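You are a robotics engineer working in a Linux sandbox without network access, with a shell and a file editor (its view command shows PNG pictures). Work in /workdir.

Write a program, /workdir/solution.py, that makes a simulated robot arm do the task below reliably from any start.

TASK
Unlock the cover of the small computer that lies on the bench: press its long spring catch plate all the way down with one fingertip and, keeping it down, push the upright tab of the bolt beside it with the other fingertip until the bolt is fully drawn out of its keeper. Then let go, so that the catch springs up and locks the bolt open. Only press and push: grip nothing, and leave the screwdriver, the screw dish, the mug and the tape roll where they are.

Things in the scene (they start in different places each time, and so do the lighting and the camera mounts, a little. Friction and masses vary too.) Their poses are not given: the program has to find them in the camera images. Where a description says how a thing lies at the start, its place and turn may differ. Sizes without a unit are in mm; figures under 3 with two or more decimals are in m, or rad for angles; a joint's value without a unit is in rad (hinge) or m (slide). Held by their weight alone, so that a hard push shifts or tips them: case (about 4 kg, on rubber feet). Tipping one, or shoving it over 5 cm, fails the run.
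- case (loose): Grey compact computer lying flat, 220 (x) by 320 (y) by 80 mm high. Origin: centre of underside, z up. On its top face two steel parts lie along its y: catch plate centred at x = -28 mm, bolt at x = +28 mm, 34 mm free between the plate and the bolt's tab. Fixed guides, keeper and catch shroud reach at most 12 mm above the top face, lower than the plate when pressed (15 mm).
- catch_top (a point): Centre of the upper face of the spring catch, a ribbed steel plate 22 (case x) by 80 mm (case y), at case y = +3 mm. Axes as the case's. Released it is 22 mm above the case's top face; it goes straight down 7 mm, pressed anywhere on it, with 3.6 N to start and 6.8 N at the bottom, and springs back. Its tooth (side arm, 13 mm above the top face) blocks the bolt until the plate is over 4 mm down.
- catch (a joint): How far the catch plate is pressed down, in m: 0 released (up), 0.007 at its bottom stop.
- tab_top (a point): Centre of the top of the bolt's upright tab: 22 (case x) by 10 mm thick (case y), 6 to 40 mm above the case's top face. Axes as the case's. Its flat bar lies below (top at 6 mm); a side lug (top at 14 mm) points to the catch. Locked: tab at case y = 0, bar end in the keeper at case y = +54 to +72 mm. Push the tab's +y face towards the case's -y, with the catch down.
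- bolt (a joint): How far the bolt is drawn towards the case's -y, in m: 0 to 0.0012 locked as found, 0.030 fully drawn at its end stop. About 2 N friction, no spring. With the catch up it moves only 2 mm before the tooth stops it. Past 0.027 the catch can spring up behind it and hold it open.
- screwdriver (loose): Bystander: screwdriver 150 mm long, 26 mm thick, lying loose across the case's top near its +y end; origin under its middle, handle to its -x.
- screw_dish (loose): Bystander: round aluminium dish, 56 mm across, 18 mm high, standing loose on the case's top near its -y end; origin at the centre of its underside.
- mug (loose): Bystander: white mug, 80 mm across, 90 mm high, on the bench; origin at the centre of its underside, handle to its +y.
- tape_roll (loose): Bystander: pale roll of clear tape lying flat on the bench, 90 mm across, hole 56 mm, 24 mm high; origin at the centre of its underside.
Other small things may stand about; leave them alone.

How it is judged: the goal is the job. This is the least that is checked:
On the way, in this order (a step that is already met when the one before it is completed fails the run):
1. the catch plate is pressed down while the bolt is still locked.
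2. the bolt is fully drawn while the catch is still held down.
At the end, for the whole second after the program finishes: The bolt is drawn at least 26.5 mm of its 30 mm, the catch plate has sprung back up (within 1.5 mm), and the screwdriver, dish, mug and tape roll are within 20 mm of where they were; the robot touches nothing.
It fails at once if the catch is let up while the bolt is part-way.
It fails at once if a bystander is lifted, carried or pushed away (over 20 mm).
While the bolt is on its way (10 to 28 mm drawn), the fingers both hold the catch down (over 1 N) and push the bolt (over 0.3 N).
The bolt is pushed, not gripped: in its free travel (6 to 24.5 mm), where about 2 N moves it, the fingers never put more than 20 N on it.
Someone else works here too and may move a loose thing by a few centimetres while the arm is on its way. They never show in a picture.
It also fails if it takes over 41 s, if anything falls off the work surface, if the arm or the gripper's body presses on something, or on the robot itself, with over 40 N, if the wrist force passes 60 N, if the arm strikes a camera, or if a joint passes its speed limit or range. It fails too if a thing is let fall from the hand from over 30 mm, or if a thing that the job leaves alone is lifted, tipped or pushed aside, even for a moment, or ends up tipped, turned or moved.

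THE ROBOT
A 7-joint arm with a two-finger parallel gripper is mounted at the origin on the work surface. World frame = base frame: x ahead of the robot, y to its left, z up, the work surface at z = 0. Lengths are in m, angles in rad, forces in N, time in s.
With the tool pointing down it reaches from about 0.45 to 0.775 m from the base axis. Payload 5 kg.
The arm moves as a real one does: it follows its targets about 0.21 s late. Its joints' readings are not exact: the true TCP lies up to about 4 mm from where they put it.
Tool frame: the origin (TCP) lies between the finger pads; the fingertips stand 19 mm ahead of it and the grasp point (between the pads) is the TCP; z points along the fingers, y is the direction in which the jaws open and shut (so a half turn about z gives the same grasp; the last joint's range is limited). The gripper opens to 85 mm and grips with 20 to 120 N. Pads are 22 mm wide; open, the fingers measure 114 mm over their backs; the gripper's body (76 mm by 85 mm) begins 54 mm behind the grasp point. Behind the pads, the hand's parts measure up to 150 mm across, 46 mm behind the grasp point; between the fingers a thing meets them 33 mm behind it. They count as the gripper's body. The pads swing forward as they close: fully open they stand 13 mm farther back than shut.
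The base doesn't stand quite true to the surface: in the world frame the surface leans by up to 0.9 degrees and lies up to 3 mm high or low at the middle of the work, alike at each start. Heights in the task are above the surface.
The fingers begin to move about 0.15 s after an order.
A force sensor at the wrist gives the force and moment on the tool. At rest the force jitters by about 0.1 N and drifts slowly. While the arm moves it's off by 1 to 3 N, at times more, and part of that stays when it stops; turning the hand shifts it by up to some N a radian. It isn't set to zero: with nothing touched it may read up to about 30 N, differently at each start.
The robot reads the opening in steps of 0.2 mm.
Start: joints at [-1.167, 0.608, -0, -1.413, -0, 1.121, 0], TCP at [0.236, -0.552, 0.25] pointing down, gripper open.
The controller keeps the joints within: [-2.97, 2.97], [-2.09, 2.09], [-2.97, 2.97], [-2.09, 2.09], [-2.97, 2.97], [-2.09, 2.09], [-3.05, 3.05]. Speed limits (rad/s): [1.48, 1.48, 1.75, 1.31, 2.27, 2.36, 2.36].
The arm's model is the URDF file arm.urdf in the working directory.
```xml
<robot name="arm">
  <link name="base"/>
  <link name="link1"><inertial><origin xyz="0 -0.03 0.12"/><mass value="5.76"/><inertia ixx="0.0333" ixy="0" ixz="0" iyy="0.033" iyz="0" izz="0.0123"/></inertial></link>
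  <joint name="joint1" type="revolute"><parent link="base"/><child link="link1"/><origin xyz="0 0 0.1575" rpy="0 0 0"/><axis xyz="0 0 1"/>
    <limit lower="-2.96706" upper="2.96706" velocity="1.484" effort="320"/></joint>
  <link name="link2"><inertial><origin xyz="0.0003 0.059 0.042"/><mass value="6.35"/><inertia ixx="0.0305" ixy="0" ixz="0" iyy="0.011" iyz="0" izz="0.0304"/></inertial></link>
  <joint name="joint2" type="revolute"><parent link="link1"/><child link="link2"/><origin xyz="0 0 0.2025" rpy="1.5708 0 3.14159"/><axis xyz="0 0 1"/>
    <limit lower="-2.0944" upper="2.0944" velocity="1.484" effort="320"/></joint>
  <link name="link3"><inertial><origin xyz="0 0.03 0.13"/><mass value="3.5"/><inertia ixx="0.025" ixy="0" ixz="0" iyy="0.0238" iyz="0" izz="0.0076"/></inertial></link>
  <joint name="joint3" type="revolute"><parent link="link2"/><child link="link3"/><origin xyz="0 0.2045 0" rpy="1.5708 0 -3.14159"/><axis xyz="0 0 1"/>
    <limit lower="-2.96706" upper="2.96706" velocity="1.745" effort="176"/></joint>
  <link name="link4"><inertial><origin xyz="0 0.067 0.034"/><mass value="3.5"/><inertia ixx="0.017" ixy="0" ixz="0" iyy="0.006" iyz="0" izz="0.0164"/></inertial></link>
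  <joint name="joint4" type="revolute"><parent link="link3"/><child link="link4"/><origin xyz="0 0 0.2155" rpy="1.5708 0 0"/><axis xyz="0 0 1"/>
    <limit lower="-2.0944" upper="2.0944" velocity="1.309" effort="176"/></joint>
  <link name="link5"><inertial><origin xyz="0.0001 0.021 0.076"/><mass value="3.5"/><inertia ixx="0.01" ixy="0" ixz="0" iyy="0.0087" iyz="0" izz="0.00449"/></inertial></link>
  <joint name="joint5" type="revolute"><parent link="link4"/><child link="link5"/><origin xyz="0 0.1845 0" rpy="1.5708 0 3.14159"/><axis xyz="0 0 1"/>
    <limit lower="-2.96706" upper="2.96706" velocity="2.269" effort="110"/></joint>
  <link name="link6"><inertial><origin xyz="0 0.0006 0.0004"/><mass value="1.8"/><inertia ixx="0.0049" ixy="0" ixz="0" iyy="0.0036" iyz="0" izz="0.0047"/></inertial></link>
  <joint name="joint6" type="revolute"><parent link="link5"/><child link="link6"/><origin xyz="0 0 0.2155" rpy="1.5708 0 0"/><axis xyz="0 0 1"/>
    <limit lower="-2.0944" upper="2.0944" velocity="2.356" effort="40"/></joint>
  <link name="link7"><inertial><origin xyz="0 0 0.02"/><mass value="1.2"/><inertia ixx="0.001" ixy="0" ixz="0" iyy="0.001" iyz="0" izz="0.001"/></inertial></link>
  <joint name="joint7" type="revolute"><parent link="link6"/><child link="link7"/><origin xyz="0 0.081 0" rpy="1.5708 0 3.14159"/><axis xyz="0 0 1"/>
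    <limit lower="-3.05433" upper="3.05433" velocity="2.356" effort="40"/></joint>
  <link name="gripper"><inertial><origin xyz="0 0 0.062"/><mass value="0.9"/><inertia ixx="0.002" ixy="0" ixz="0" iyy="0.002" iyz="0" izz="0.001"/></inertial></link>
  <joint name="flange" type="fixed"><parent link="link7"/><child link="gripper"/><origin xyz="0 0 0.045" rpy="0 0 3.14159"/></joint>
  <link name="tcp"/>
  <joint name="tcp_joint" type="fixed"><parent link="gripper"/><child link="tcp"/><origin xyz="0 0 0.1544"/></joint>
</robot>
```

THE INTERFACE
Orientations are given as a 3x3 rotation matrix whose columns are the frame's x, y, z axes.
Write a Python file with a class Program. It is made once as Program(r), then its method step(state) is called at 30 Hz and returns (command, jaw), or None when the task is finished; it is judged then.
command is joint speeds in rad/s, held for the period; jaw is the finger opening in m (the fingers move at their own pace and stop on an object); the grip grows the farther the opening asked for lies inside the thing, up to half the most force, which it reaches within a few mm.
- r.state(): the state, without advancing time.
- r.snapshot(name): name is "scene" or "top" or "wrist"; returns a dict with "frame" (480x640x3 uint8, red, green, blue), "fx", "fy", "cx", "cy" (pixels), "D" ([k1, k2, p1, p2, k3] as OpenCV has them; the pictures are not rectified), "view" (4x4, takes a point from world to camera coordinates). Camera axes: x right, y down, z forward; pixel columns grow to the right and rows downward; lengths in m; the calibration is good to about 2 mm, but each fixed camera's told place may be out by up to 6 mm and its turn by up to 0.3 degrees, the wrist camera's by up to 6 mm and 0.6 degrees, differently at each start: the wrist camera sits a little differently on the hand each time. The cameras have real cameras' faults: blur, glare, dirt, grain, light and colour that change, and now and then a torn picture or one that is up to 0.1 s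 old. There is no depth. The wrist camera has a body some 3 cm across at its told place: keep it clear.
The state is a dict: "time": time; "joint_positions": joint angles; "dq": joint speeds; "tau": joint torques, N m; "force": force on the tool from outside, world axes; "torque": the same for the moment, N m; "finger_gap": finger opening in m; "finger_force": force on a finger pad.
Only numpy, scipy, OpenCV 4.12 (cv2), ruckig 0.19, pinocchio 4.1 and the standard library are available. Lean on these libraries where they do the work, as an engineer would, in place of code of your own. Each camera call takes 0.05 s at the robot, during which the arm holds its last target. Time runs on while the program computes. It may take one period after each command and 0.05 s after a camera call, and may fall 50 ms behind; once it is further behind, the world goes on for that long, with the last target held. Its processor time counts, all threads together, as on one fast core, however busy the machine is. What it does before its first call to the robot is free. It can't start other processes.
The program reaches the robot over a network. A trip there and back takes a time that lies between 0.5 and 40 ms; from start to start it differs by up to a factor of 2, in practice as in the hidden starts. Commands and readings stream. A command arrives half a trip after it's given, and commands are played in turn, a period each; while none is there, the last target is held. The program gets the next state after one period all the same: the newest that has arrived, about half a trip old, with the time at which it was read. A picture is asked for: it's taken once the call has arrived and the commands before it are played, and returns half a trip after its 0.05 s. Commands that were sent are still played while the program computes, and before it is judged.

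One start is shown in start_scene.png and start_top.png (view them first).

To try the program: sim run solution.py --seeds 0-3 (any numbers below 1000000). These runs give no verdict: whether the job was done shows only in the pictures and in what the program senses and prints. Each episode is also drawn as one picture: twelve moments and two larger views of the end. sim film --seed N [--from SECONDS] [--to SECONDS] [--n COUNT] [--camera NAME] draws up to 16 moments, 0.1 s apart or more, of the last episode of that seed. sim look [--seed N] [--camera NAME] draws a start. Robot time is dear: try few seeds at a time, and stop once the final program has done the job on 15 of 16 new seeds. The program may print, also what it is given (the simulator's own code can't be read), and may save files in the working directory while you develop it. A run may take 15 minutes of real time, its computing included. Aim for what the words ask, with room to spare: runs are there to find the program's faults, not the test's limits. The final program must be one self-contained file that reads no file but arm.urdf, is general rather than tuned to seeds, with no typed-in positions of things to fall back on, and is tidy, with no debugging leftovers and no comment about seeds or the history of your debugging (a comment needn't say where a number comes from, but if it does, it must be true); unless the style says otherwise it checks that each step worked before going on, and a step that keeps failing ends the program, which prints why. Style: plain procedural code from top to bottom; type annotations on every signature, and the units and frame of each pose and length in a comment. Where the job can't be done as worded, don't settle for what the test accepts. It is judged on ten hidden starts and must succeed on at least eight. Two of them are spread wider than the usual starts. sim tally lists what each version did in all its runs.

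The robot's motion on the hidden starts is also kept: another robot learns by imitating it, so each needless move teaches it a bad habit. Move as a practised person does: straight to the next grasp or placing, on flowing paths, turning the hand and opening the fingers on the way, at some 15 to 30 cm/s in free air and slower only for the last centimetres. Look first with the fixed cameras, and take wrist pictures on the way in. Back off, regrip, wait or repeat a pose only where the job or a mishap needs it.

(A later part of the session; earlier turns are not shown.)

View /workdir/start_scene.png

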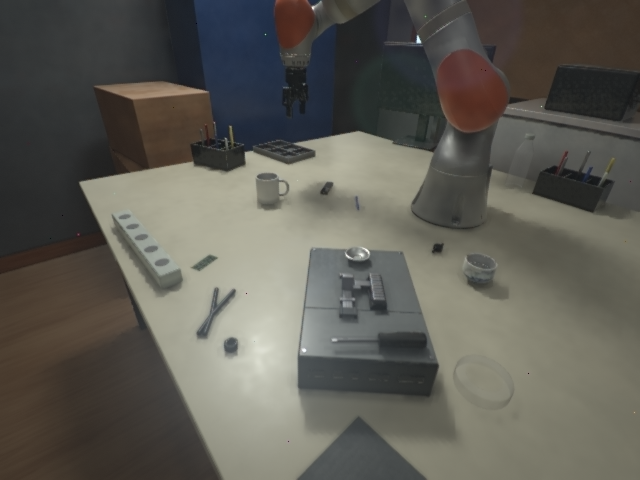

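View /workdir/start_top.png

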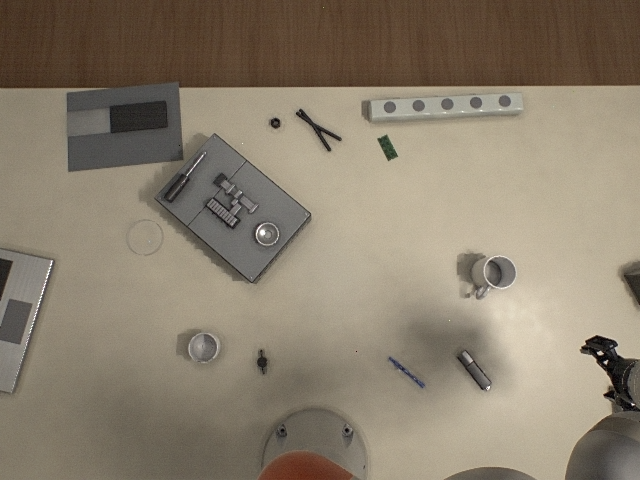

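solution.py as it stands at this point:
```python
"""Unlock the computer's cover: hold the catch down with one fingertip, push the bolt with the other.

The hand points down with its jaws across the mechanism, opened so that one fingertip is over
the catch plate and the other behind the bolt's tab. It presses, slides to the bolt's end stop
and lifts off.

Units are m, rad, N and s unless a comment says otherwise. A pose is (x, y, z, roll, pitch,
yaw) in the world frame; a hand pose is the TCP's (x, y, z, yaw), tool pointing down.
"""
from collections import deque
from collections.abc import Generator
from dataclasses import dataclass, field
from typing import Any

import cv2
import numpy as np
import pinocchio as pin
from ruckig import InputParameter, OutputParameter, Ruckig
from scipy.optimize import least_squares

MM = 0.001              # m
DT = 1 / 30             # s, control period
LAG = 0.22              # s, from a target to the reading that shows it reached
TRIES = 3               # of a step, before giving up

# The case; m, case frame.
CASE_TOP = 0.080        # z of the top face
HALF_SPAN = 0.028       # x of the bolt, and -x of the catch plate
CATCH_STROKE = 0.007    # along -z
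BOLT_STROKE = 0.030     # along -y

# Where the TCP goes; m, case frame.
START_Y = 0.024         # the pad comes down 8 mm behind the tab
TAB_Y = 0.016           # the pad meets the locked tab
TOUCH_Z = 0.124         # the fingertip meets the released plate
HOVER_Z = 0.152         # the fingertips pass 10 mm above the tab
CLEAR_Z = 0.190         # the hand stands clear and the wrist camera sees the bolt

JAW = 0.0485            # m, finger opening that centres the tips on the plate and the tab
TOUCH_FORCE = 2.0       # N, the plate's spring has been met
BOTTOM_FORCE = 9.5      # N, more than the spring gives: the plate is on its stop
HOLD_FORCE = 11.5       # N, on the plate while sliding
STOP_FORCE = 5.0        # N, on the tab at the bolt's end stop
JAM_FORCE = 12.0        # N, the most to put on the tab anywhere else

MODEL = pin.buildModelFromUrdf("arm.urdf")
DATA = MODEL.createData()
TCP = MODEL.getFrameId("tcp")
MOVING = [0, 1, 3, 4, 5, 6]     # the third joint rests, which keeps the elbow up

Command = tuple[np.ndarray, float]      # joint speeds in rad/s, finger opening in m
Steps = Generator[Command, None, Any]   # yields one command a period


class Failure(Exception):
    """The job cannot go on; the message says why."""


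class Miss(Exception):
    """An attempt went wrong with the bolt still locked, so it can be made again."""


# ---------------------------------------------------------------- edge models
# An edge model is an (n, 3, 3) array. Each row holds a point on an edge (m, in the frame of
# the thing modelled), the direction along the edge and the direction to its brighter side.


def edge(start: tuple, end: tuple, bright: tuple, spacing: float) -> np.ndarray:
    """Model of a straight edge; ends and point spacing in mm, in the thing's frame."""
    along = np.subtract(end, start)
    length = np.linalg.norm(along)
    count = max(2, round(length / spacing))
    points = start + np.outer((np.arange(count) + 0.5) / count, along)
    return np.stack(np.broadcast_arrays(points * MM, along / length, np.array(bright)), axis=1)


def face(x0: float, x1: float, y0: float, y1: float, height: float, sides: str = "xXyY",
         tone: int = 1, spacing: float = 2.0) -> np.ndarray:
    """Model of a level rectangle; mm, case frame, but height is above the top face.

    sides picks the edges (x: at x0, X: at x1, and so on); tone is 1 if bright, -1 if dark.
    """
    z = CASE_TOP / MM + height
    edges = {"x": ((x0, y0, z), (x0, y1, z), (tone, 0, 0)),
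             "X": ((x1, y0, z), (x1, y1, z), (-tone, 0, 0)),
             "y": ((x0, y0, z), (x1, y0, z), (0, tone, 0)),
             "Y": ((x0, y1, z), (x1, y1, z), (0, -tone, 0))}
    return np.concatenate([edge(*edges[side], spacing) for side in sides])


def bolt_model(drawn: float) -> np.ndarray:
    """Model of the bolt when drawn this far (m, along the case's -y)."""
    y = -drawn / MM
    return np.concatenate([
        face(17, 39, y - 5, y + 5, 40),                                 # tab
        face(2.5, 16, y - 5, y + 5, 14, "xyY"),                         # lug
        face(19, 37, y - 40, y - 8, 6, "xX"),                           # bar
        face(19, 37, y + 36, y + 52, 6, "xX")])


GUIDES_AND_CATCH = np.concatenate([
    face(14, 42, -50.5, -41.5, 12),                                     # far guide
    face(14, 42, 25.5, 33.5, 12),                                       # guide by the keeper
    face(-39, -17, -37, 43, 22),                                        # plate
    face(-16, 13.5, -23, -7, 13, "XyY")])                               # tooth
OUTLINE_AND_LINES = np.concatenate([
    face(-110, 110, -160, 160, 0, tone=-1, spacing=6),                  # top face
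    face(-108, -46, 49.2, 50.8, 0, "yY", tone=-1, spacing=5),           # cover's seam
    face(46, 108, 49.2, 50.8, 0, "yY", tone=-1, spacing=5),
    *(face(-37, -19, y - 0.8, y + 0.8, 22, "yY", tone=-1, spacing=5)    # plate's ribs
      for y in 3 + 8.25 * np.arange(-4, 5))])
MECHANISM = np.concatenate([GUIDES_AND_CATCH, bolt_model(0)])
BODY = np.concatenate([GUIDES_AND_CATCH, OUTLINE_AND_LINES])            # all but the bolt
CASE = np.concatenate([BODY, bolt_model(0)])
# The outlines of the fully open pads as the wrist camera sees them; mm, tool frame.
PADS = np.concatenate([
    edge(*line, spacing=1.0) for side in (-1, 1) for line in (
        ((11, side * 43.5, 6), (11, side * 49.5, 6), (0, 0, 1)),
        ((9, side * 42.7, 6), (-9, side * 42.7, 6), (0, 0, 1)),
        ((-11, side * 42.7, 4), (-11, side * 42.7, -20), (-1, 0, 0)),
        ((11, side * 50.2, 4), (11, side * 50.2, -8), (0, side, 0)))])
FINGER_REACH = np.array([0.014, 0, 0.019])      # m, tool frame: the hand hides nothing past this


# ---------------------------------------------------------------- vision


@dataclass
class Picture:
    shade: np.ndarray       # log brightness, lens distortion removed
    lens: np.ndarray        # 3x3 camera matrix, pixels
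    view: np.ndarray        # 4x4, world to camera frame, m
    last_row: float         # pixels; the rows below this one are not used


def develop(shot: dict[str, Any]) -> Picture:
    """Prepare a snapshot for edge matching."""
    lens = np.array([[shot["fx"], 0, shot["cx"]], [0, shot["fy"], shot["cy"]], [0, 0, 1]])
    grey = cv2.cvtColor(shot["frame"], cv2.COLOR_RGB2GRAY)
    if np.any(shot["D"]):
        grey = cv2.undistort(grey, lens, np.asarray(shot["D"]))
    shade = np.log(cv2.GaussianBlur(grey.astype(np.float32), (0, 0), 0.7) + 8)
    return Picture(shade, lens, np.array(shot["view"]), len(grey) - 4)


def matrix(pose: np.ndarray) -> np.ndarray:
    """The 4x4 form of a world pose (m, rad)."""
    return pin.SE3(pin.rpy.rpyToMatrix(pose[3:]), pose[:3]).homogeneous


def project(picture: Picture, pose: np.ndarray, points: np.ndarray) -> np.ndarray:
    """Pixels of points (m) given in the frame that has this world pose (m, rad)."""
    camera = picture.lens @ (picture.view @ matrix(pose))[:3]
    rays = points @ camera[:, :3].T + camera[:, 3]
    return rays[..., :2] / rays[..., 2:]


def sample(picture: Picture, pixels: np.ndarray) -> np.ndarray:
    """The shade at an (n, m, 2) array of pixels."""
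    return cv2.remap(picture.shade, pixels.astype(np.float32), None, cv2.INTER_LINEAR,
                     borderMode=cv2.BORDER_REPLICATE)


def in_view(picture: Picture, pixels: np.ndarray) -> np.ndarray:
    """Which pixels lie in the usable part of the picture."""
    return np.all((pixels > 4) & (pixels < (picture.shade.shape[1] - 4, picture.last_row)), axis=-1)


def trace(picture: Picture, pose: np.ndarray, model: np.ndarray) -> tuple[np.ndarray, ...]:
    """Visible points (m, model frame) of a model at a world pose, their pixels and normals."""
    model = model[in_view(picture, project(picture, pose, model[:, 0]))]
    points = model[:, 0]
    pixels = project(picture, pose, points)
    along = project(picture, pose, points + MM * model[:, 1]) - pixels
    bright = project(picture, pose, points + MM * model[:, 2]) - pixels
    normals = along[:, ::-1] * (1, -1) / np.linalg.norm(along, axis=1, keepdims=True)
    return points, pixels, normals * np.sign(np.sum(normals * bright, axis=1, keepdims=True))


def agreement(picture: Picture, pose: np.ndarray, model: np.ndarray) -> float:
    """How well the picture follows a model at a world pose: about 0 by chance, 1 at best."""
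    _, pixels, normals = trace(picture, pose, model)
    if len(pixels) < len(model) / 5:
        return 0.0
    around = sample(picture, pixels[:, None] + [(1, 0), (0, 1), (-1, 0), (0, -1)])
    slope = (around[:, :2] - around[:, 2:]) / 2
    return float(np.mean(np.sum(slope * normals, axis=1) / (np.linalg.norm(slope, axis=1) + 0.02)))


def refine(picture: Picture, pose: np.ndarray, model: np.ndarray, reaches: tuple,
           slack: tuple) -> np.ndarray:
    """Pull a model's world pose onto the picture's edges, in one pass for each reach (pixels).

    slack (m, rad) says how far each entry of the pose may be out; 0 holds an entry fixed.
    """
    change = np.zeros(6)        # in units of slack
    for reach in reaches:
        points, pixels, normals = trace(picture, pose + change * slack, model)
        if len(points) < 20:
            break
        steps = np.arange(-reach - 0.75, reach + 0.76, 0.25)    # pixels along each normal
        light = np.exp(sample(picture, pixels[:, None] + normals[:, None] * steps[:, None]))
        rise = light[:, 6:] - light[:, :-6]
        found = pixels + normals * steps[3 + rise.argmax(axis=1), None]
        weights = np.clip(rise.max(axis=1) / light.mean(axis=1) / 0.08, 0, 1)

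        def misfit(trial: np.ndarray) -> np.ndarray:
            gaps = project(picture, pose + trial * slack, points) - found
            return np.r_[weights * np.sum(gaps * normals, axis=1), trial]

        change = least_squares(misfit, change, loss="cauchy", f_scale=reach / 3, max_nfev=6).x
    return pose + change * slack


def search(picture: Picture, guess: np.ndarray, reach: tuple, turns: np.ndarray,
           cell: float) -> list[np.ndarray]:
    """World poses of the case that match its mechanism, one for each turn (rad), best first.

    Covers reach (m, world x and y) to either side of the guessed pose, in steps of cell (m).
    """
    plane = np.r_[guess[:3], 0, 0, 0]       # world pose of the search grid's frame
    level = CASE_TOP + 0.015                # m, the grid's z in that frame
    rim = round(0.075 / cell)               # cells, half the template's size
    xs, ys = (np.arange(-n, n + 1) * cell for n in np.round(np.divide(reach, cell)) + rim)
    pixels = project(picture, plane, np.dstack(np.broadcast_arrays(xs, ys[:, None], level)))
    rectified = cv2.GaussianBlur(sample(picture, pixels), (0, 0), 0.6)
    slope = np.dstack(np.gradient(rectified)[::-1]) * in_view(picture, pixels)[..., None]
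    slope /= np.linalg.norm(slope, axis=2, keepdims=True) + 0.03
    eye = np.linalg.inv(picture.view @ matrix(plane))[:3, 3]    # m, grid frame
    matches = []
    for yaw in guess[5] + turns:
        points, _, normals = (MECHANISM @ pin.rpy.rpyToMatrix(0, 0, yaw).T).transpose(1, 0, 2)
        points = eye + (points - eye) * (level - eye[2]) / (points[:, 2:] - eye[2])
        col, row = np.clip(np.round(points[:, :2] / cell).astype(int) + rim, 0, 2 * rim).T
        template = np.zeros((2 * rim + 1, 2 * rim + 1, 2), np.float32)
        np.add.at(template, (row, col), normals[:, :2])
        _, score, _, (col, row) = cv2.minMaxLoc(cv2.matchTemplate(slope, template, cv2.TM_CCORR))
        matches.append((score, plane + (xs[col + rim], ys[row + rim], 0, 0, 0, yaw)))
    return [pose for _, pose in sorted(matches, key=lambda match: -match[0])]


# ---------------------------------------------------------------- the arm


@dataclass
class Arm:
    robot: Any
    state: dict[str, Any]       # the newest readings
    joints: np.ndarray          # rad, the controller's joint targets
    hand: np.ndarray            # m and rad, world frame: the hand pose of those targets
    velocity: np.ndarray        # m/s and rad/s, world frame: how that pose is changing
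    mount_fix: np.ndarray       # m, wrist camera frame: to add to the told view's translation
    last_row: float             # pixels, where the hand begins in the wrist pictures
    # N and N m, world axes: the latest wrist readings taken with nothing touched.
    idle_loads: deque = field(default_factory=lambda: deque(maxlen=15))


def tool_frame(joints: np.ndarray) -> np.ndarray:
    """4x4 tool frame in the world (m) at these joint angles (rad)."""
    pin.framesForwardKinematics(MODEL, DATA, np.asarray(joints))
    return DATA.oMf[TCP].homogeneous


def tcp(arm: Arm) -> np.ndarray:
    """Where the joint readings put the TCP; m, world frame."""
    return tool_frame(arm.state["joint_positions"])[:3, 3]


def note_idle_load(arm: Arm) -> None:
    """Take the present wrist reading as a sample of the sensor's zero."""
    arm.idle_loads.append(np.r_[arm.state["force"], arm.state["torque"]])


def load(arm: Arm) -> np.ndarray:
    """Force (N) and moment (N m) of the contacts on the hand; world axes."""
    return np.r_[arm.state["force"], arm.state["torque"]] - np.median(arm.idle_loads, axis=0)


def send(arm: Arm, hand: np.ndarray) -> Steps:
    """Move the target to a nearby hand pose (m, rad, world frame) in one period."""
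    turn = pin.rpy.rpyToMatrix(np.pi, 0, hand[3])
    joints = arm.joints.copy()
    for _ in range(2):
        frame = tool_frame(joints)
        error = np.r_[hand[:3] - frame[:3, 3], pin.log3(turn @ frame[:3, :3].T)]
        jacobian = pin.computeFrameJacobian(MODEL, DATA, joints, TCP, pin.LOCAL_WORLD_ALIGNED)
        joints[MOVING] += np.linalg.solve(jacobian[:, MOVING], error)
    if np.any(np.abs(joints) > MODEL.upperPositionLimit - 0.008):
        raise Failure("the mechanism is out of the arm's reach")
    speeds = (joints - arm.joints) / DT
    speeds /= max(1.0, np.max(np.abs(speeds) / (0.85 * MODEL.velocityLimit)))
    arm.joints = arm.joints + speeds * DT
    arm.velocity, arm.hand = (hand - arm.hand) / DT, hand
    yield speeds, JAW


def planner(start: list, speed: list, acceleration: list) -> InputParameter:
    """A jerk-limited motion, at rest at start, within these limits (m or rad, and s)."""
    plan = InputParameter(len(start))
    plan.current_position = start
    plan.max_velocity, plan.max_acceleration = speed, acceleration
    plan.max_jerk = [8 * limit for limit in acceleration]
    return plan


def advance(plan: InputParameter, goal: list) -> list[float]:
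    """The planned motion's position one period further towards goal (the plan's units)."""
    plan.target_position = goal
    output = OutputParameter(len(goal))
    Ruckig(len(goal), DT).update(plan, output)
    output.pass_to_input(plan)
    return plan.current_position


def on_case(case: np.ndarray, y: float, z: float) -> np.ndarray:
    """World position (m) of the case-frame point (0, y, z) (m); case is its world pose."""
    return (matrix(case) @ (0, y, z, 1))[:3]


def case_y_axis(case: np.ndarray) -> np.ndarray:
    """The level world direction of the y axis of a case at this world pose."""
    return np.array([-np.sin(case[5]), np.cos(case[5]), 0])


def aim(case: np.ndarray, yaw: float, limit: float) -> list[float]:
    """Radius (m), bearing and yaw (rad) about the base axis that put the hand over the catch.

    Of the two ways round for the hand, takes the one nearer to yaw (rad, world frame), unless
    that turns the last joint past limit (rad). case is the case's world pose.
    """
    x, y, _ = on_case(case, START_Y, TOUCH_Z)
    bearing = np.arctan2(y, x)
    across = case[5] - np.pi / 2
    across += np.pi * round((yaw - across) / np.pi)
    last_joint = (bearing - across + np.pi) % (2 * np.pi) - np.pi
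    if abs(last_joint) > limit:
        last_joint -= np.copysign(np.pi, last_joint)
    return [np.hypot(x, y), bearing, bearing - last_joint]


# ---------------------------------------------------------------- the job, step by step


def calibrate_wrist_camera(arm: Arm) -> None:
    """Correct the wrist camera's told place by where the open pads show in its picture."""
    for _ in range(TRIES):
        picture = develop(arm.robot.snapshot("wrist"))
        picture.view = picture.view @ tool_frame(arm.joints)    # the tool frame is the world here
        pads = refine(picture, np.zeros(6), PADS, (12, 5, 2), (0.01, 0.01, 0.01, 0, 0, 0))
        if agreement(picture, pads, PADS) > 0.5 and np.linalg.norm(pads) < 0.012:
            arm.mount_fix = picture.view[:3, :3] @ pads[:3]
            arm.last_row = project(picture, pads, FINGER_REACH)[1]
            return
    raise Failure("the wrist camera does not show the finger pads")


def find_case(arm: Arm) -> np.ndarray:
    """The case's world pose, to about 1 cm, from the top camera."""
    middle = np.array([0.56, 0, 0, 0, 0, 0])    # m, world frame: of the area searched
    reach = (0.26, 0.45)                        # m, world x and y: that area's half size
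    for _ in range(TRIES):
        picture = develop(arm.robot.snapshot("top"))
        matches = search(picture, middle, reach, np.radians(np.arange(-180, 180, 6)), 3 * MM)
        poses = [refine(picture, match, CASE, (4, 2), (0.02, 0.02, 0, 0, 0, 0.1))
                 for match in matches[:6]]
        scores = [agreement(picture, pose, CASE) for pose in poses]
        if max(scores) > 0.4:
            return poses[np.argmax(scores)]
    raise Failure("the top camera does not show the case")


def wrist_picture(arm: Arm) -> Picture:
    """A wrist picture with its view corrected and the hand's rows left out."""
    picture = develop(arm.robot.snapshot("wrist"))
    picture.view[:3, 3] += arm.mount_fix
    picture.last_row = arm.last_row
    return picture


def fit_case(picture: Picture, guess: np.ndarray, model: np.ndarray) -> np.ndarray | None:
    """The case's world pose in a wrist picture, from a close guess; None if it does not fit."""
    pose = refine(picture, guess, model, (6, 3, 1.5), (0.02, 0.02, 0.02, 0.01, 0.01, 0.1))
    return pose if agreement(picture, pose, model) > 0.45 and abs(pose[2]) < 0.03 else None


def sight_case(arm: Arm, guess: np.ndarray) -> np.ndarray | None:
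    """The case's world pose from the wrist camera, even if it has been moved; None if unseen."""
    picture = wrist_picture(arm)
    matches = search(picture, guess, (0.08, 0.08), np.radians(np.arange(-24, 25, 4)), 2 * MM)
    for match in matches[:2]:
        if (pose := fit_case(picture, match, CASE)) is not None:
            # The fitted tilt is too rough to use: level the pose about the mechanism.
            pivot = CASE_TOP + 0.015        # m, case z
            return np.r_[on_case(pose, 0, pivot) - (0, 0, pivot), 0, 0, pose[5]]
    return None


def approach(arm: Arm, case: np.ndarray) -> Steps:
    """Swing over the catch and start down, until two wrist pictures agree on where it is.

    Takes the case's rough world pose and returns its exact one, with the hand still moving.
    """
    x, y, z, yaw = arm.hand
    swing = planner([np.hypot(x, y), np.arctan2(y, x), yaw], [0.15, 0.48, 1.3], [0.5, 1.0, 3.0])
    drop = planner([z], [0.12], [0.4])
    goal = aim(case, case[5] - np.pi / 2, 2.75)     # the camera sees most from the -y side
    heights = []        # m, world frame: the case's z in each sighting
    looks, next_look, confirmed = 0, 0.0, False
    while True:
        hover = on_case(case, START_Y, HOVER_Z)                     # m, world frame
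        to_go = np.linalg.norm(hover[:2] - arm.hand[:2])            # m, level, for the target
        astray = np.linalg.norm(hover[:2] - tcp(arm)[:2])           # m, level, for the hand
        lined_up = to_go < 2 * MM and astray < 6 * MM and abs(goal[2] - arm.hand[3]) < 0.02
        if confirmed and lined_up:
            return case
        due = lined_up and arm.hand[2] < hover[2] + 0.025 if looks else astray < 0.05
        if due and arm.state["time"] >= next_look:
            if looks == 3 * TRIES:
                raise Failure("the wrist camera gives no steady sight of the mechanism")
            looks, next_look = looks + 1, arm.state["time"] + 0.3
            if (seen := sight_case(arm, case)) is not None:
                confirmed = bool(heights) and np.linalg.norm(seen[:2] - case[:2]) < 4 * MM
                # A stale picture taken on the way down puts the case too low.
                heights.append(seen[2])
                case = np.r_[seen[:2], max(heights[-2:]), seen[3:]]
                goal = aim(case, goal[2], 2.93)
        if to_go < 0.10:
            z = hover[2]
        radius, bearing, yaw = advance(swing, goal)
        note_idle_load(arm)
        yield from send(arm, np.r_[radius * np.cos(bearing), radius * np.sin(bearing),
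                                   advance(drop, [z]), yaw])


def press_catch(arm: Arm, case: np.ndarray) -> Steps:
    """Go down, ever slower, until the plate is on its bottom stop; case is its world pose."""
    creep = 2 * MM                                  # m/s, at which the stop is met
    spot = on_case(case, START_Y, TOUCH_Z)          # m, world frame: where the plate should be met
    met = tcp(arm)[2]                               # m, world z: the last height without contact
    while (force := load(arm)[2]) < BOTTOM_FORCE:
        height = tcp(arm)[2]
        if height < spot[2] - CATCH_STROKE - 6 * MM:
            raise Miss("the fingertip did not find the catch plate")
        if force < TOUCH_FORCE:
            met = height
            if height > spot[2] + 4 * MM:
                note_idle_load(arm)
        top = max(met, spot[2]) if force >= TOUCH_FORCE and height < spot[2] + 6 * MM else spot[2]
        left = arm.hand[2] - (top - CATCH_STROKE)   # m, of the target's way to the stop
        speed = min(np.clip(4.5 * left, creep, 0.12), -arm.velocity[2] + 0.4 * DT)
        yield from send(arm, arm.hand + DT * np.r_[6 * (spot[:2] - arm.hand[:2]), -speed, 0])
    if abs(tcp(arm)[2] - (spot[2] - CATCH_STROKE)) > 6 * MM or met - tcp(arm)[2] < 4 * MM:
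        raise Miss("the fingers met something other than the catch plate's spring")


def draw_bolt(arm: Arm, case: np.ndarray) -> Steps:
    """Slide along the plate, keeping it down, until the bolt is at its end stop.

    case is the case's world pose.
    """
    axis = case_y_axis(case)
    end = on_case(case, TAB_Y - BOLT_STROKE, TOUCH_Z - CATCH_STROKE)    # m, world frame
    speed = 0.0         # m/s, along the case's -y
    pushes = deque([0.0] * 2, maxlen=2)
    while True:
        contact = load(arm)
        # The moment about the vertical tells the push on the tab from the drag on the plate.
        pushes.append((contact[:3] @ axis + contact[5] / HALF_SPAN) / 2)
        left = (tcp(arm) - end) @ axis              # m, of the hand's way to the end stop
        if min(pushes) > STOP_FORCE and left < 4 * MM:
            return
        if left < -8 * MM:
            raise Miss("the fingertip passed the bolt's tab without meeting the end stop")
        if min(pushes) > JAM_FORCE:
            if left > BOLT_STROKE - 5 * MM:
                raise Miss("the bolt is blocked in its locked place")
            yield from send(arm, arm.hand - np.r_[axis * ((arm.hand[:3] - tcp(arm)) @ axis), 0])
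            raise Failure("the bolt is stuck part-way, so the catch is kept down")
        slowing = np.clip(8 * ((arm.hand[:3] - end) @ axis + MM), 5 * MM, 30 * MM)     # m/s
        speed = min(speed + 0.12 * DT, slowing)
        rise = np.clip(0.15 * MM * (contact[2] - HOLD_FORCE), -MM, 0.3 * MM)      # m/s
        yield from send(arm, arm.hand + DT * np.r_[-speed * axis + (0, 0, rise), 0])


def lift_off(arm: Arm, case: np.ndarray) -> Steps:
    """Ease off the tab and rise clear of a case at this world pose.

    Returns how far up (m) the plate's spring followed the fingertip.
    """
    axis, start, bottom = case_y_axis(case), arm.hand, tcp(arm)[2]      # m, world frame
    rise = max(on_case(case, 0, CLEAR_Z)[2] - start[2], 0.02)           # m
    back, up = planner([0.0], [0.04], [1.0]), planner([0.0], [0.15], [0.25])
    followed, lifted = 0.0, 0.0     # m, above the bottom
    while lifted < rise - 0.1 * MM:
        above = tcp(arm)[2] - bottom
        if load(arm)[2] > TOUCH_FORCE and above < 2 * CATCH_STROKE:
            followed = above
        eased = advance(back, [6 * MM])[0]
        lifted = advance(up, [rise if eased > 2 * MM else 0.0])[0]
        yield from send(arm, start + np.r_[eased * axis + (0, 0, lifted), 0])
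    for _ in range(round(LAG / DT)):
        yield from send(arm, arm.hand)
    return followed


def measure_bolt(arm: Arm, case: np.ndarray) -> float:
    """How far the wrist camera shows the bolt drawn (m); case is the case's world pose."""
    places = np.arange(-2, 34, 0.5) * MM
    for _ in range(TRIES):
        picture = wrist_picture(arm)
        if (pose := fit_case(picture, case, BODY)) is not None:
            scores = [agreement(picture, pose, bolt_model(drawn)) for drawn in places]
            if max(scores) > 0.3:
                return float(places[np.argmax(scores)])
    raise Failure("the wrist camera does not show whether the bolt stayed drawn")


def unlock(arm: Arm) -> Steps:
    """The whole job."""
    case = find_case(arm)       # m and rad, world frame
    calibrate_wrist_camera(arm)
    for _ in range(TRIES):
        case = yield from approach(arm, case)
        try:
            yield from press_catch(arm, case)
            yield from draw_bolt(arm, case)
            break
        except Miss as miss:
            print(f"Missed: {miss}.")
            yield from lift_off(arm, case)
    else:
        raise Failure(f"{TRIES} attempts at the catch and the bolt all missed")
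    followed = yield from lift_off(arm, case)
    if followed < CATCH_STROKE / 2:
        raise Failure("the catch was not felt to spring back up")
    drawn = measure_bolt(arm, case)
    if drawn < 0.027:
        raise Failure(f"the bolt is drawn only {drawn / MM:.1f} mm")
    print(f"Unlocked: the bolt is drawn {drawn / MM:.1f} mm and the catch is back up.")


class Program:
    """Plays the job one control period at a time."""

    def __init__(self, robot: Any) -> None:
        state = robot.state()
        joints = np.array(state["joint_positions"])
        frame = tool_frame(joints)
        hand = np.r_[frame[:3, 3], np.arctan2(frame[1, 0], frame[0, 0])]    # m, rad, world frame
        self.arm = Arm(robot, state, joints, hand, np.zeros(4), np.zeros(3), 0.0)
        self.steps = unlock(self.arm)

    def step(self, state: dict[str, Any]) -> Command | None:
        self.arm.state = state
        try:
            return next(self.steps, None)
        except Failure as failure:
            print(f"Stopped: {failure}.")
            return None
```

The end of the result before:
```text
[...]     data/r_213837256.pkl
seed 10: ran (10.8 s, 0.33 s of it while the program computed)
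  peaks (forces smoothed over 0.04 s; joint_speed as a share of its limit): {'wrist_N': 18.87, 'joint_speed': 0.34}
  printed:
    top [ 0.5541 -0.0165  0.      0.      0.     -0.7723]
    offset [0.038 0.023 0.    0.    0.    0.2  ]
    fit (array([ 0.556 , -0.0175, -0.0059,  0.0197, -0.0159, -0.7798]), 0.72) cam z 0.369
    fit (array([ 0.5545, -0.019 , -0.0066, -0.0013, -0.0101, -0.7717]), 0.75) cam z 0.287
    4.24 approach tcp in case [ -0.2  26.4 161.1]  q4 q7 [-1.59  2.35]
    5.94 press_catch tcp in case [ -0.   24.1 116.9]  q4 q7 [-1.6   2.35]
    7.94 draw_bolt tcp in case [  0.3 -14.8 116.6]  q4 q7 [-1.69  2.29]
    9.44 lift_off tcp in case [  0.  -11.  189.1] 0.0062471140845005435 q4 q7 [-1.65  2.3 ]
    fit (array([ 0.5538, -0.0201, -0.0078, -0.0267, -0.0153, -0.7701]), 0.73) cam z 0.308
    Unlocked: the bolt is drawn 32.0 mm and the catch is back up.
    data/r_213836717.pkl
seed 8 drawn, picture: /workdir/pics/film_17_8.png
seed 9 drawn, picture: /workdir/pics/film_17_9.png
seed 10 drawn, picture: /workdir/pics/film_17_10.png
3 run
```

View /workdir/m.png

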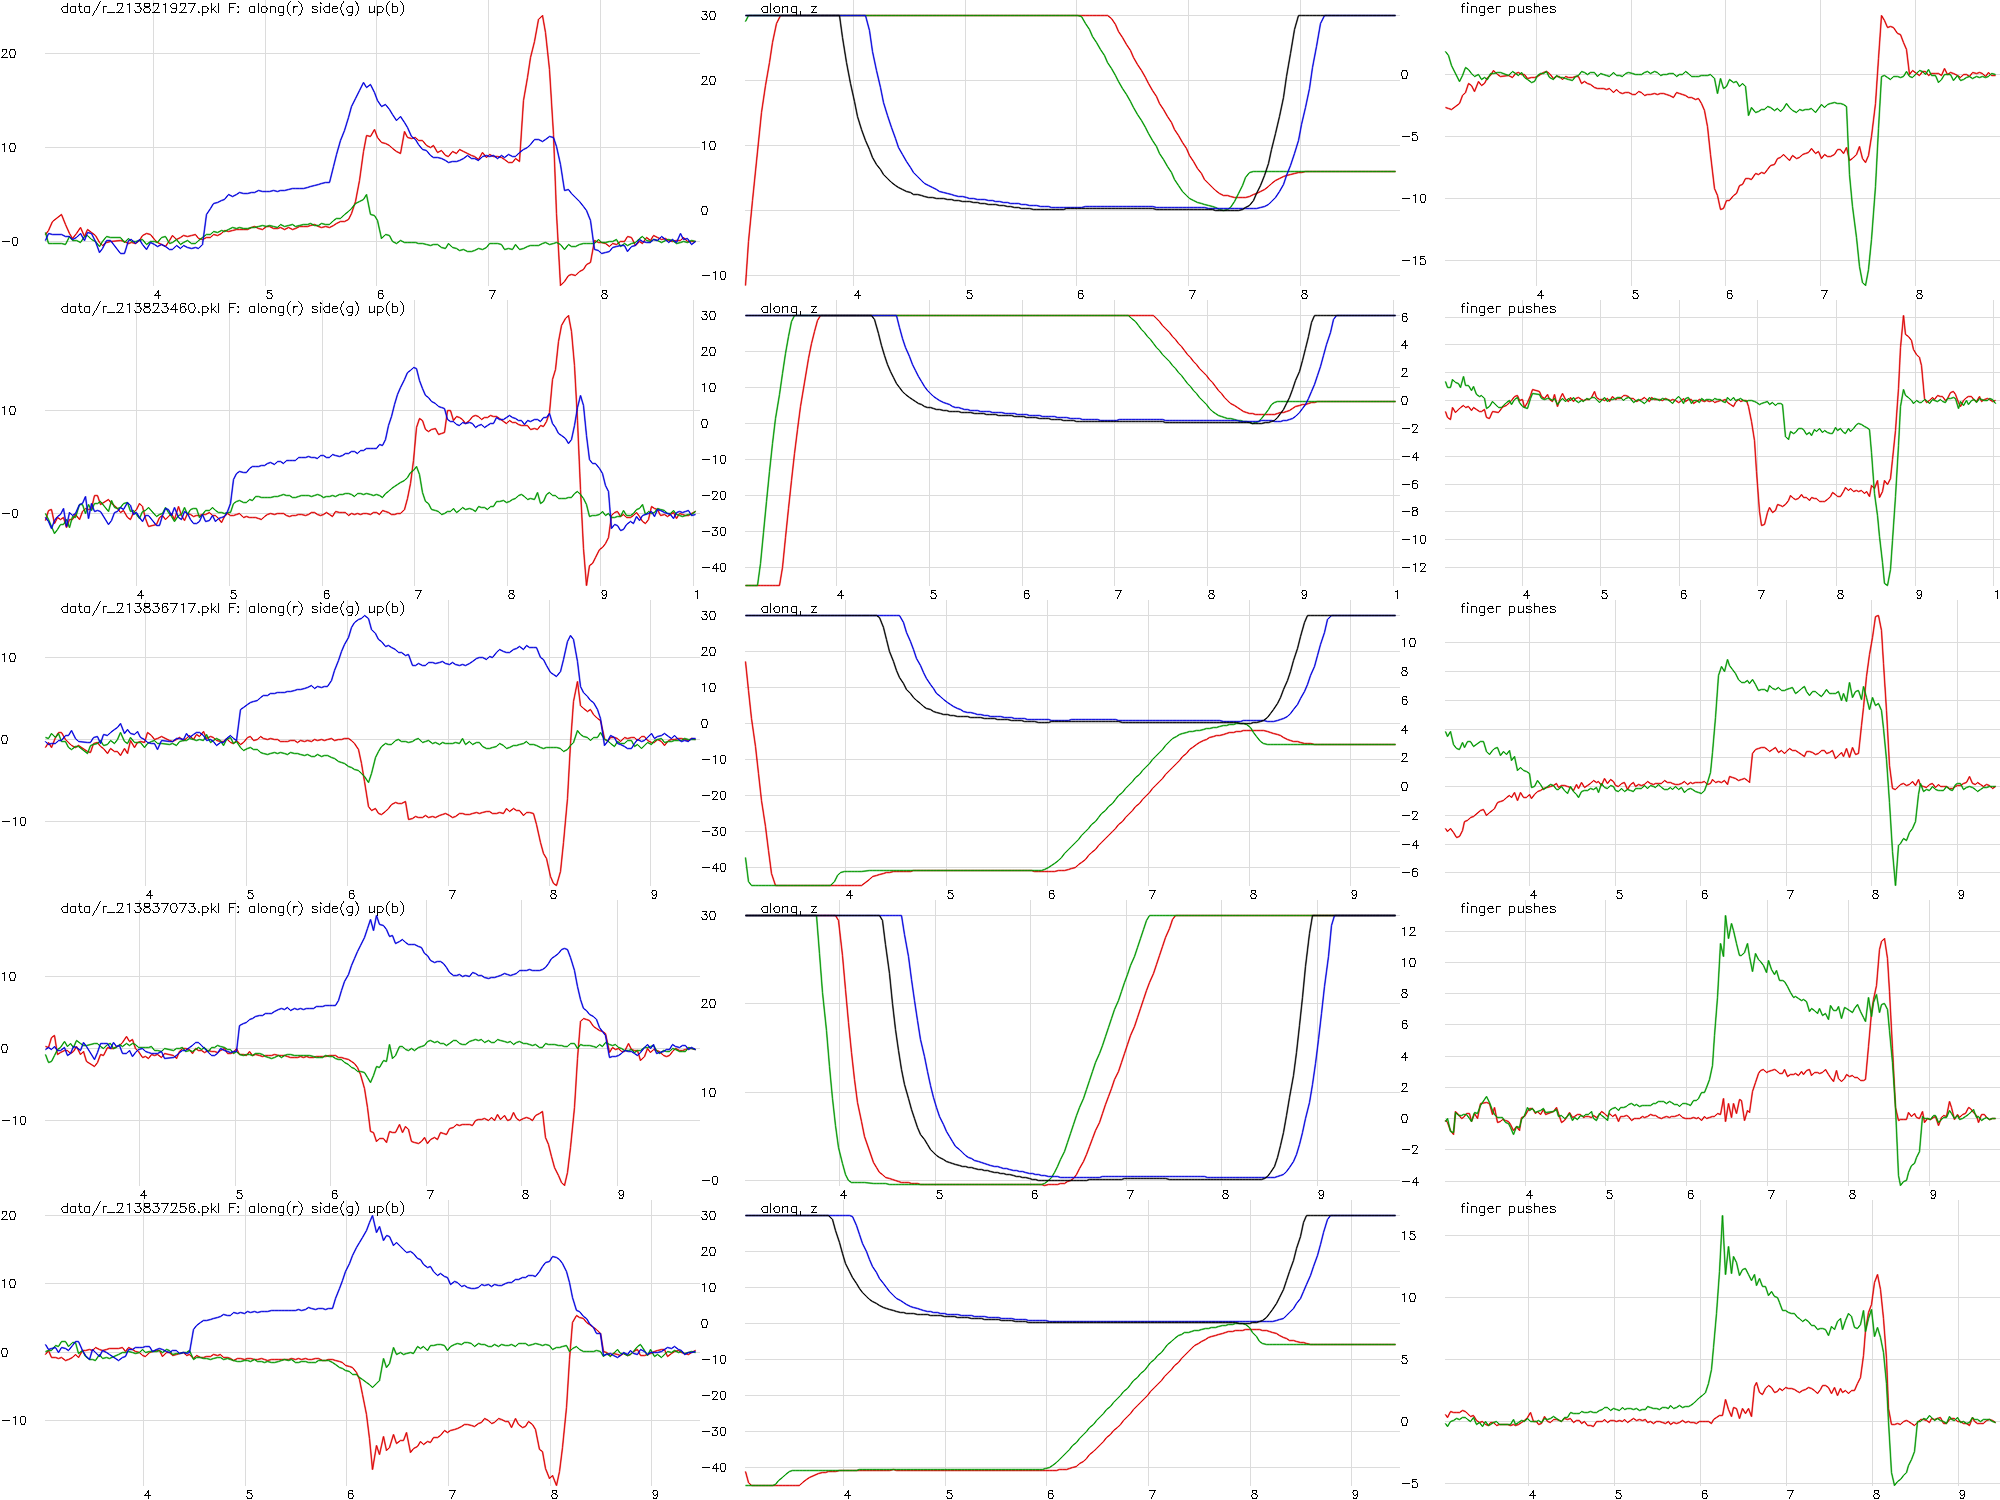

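```bash
cd /workdir; cat > dev/off.py <<'E'
import pickle,glob,time,types
exec(open('solution.py').read()); cv2.setNumThreads(1)
np.set_printoptions(precision=3,suppress=True,linewidth=150)
rng=np.random.default_rng(0); res={}
class R:
    def snapshot(s,n): return s.p
for f in sorted(glob.glob('data/r_*'))[2:]:
    log,pics=pickle.load(open(f,'rb')); r=R(); arm=Arm(r,log[0][0],np.array(log[0][0]['joint_positions']),None,None,None,0)
    r.p=pics[0]; c=find_case(arm); r.p=pics[1]; calibrate_wrist_camera(arm); row=arm.last_row
    r.p=pics[-2]; c=sight_case(arm,c)
    pl=np.arange(-4,36,.25)*MM; o=[]
    for p in pics[-2:]:
        r.p=p; w=wrist_picture(arm); x=fit_case(w,c,BODY)
        for m in(lambda y:face(17,39,y-5,y+5,40,'y'),lambda y:face(17,39,y-5,y+5,40,'Y'),lambda y:face(2.5,16,y-5,y+5,14,'y'),lambda y:face(2.5,16,y-5,y+5,14,'Y')):
            q=pl[abs(pl-(.03 if p is pics[-1] else 0))<.004]; o.append(q[np.argmax([agreement(w,x,m(-d/MM)) for d in q])]*1e3)
    print(np.array(o),round(row))
    for p in pics[2:-1]:
        r.p=p; w=wrist_picture(arm); flip=np.linalg.inv(w.view@matrix(c))[1,2]<0
        for ycut in(10,0,-10,-20,-30):
            arm.last_row=min(row,project(w,c,np.array([0,(ycut if not flip else 20-ycut)*MM,.095]))[1])
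            for k in range(3):
                g=c+[*rng.uniform(-.045,.045,2),0,0,0,rng.uniform(-.25,.25)]; s=sight_case(arm,g)
                res.setdefault((bool(flip),ycut),[]).append('none' if s is None else 'ok' if np.linalg.norm(s[:2]-c[:2])<.006 else 'BAD')
        arm.last_row=row
from collections import Counter
for k in sorted(res): print(k,Counter(res[k]))
E
OMP_NUM_THREADS=1 python3 dev/off.py
```

```text
[ 0.25  2.5   0.    1.25 30.25 32.25 30.5  30.5 ] 268
[ 1.    3.    0.5   0.5  30.75 32.75 31.   31.  ] 259
[-0.5   1.    0.25 -0.25 31.   32.25 31.25 30.5 ] 255
[-0.75 -3.75  0.25  1.5  30.   31.75 32.   30.25] 263
[-3.75 -3.75 -3.75  0.75 26.   26.   26.   31.  ] 265
[-3.75 -3.75 -3.75  0.25 26.   26.   26.   30.75] 264
[ 0.75  2.75  0.75  1.75 31.5  33.25 30.5  30.25] 266
[-0.25  2.    0.75  0.   31.   33.   31.25 30.5 ] 265
[ 0.25  1.75  0.5   0.75 30.5  31.5  31.   30.25] 263
(False, -30) Counter({'none': 26, 'ok': 19})
(False, -20) Counter({'ok': 43, 'none': 2})
(False, -10) Counter({'ok': 45})
(False, 0) Counter({'ok': 43, 'BAD': 2})
(False, 10) Counter({'ok': 42, 'BAD': 3})
(True, -30) Counter({'none': 12})
(True, -20) Counter({'none': 12})
(True, -10) Counter({'none': 8, 'ok': 4})
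(True, 0) Counter({'ok': 9, 'none': 3})
(True, 10) Counter({'ok': 12})
```

```bash
cd /workdir; python3 - <<'E'
s=open('solution.py').read()
def rep(a,b):
    global s
    assert s.count(a)==1,a
    s=s.replace(a,b)
rep("face(17, 39, y - 5, y + 5, 40),                                 # tab","face(17, 39, y - 5.5, y + 3, 40),                               # flat of the tab's top")
rep('face(2.5, 16, y - 5, y + 5, 14, "xyY"),                         # lug','face(2.5, 16, y - 5.5, y + 4.5, 14, "xyY"),                     # lug')
rep("@ axis + MM), 5 * MM","@ axis), 5 * MM")
rep("""    looks, next_look, confirmed = 0, 0.0, False
""","""    looks, blind_looks, next_look, confirmed = 0, 0, 0.0, False
""")
rep("""        hover = on_case(case, START_Y, HOVER_Z)                     # m, world frame
""","""        # m, world frame; after two blind looks in a row, higher up for a wider view
        hover = on_case(case, START_Y, HOVER_Z + (0.10 if blind_looks >= 2 else 0))
""")
rep("arm.hand[2] < hover[2] + 0.025 if","abs(arm.hand[2] - hover[2]) < 0.025 if")
rep("""            if (seen := sight_case(arm, case)) is not None:
""","""            seen = sight_case(arm, case)        # m and rad, world frame
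            blind_looks = blind_looks + 1 if seen is None else 0
            if seen is not None:
""")
open('solution.py','w').write(s)
s=open('dev/off.py').read()
s=s.replace("                res.setdefault","                if s is not None and np.linalg.norm(s[:2]-c[:2])>.005: print('bad',f,p['t'],ycut,s-c)\n                res.setdefault")
open('dev/off.py','w').write(s)
E
OMP_NUM_THREADS=1 python3 dev/off.py
cat > dev/miss.py <<'E'
_pc=press_catch; _n=[0]
def press_catch(arm,case):
    _n[0]+=1
    if _n[0]==1: case=case+np.r_[.019*np.cos(case[5]),.019*np.sin(case[5]),0,0,0,0]
    yield from _pc(arm,case)
_sc=sight_case; _k=[0]
def sight_case(arm,g):
    _k[0]+=1; r=_sc(arm,g); return None if _k[0]<=2 else r
E
cat solution.py dev/logger.py dev/miss.py > dev/run.py; sim run dev/run.py --seeds 11
```

```text
[ 0.5   2.5   0.    1.25 30.25 32.25 30.5  30.5 ] 268
[ 1.    3.    0.5   0.75 30.75 32.75 31.   31.  ] 259
[-0.75  1.    0.25 -0.25 31.   32.25 31.25 30.5 ] 255
[-0.5  -3.75  0.25  1.75 30.25 31.75 32.   30.25] 263
bad data/r_213779473.pkl 3.025 10 [ 0.002  0.01  -0.     0.     0.     0.003]
bad data/r_213779473.pkl 3.025 10 [ 0.002  0.01  -0.     0.     0.     0.003]
bad data/r_213779473.pkl 3.025 10 [ 0.002  0.01  -0.     0.     0.     0.003]
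bad data/r_213779473.pkl 3.025 0 [ 0.002  0.009 -0.003  0.     0.    -0.031]
bad data/r_213779473.pkl 3.025 0 [ 0.002  0.01   0.001  0.     0.    -0.009]
bad data/r_213779473.pkl 3.025 0 [ 0.002  0.008 -0.002  0.     0.    -0.027]
[-3.75 -3.75 -3.75  0.75 26.   26.   26.   31.  ] 265
[-3.75 -3.75 -3.75  0.25 26.   26.   26.   30.75] 264
[ 0.75  2.75  0.75  1.75 31.25 33.25 30.5  30.25] 266
[-0.25  2.    0.75  0.   31.   33.   31.25 30.5 ] 265
[ 0.25  1.75  0.5   0.75 30.5  31.5  31.   30.  ] 263
(False, -30) Counter({'ok': 23, 'none': 22})
(False, -20) Counter({'ok': 43, 'none': 2})
(False, -10) Counter({'ok': 45})
(False, 0) Counter({'ok': 42, 'BAD': 3})
(False, 10) Counter({'ok': 42, 'BAD': 3})
(True, -30) Counter({'none': 12})
(True, -20) Counter({'none': 12})
(True, -10) Counter({'none': 9, 'ok': 3})
(True, 0) Counter({'ok': 9, 'none': 3})
(True, 10) Counter({'ok': 12})
seed 11: ran (22.96 s, 0.34 s of it while the program computed)
  peaks (forces smoothed over 0.04 s; joint_speed as a share of its limit): {'wrist_N': 21.2, 'joint_speed': 0.39}
  printed:
    top [ 0.4523 -0.1009  0.      0.      0.     -0.6491]
    fit (array([ 0.4514, -0.101 , -0.0023, -0.0809,  0.0026, -0.6591]), 0.56) cam z 0.371
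    fit (array([ 0.4556, -0.1004, -0.0086,  0.001 ,  0.0076, -0.6593]), 0.81) cam z 0.323
    fit (array([ 0.4551, -0.101 , -0.0084, -0.0064,  0.0083, -0.6586]), 0.81) cam z 0.329
    fit (array([ 0.4556, -0.1004, -0.0083,  0.0021,  0.0084, -0.6576]), 0.81) cam z 0.316
    5.83 approach tcp in case [  0.2  24.1 190. ]  q4 q7 [-1.88  2.06]
    10.07 press_catch tcp in case [ -0.   24.1 111.7]  q4 q7 [-1.85  2.04]
    Missed: the fingertip passed the bolt's tab without meeting the end stop.
    15.10 lift_off tcp in case [ 19.1 -17.6 189. ] 0.006503813736972619 q4 q7 [-1.87  1.96]
    fit (array([ 0.4561, -0.101 , -0.0071, -0.0064,  0.0013, -0.6579]), 0.73) cam z 0.305
    fit (array([ 0.4562, -0.1003, -0.0075,  0.0009,  0.01  , -0.6582]), 0.81) cam z 0.275
    16.04 approach tcp in case [  0.4  22.  153.7]  q4 q7 [-1.88  2.06]
    17.81 press_catch tcp in case [ -0.   24.1 116.8]  q4 q7 [-1.89  2.06]
    20.11 draw_bolt tcp in case [  0.4 -15.7 116.5]  q4 q7 [-1.95  1.98]
    21.61 lift_off tcp in case [  0.  -11.6 189.1] 0.004828072627236724 q4 q7 [-1.91  1.99]
    fit (array([ 0.4555, -0.1015, -0.0085, -0.0154,  0.0034, -0.6582]), 0.71) cam z 0.307
    Unlocked: the bolt is drawn 31.0 mm and the catch is back up.
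    data/r_213937026.pkl
seed 11 drawn, picture: /workdir/pics/film_18_11.png
1 run
```

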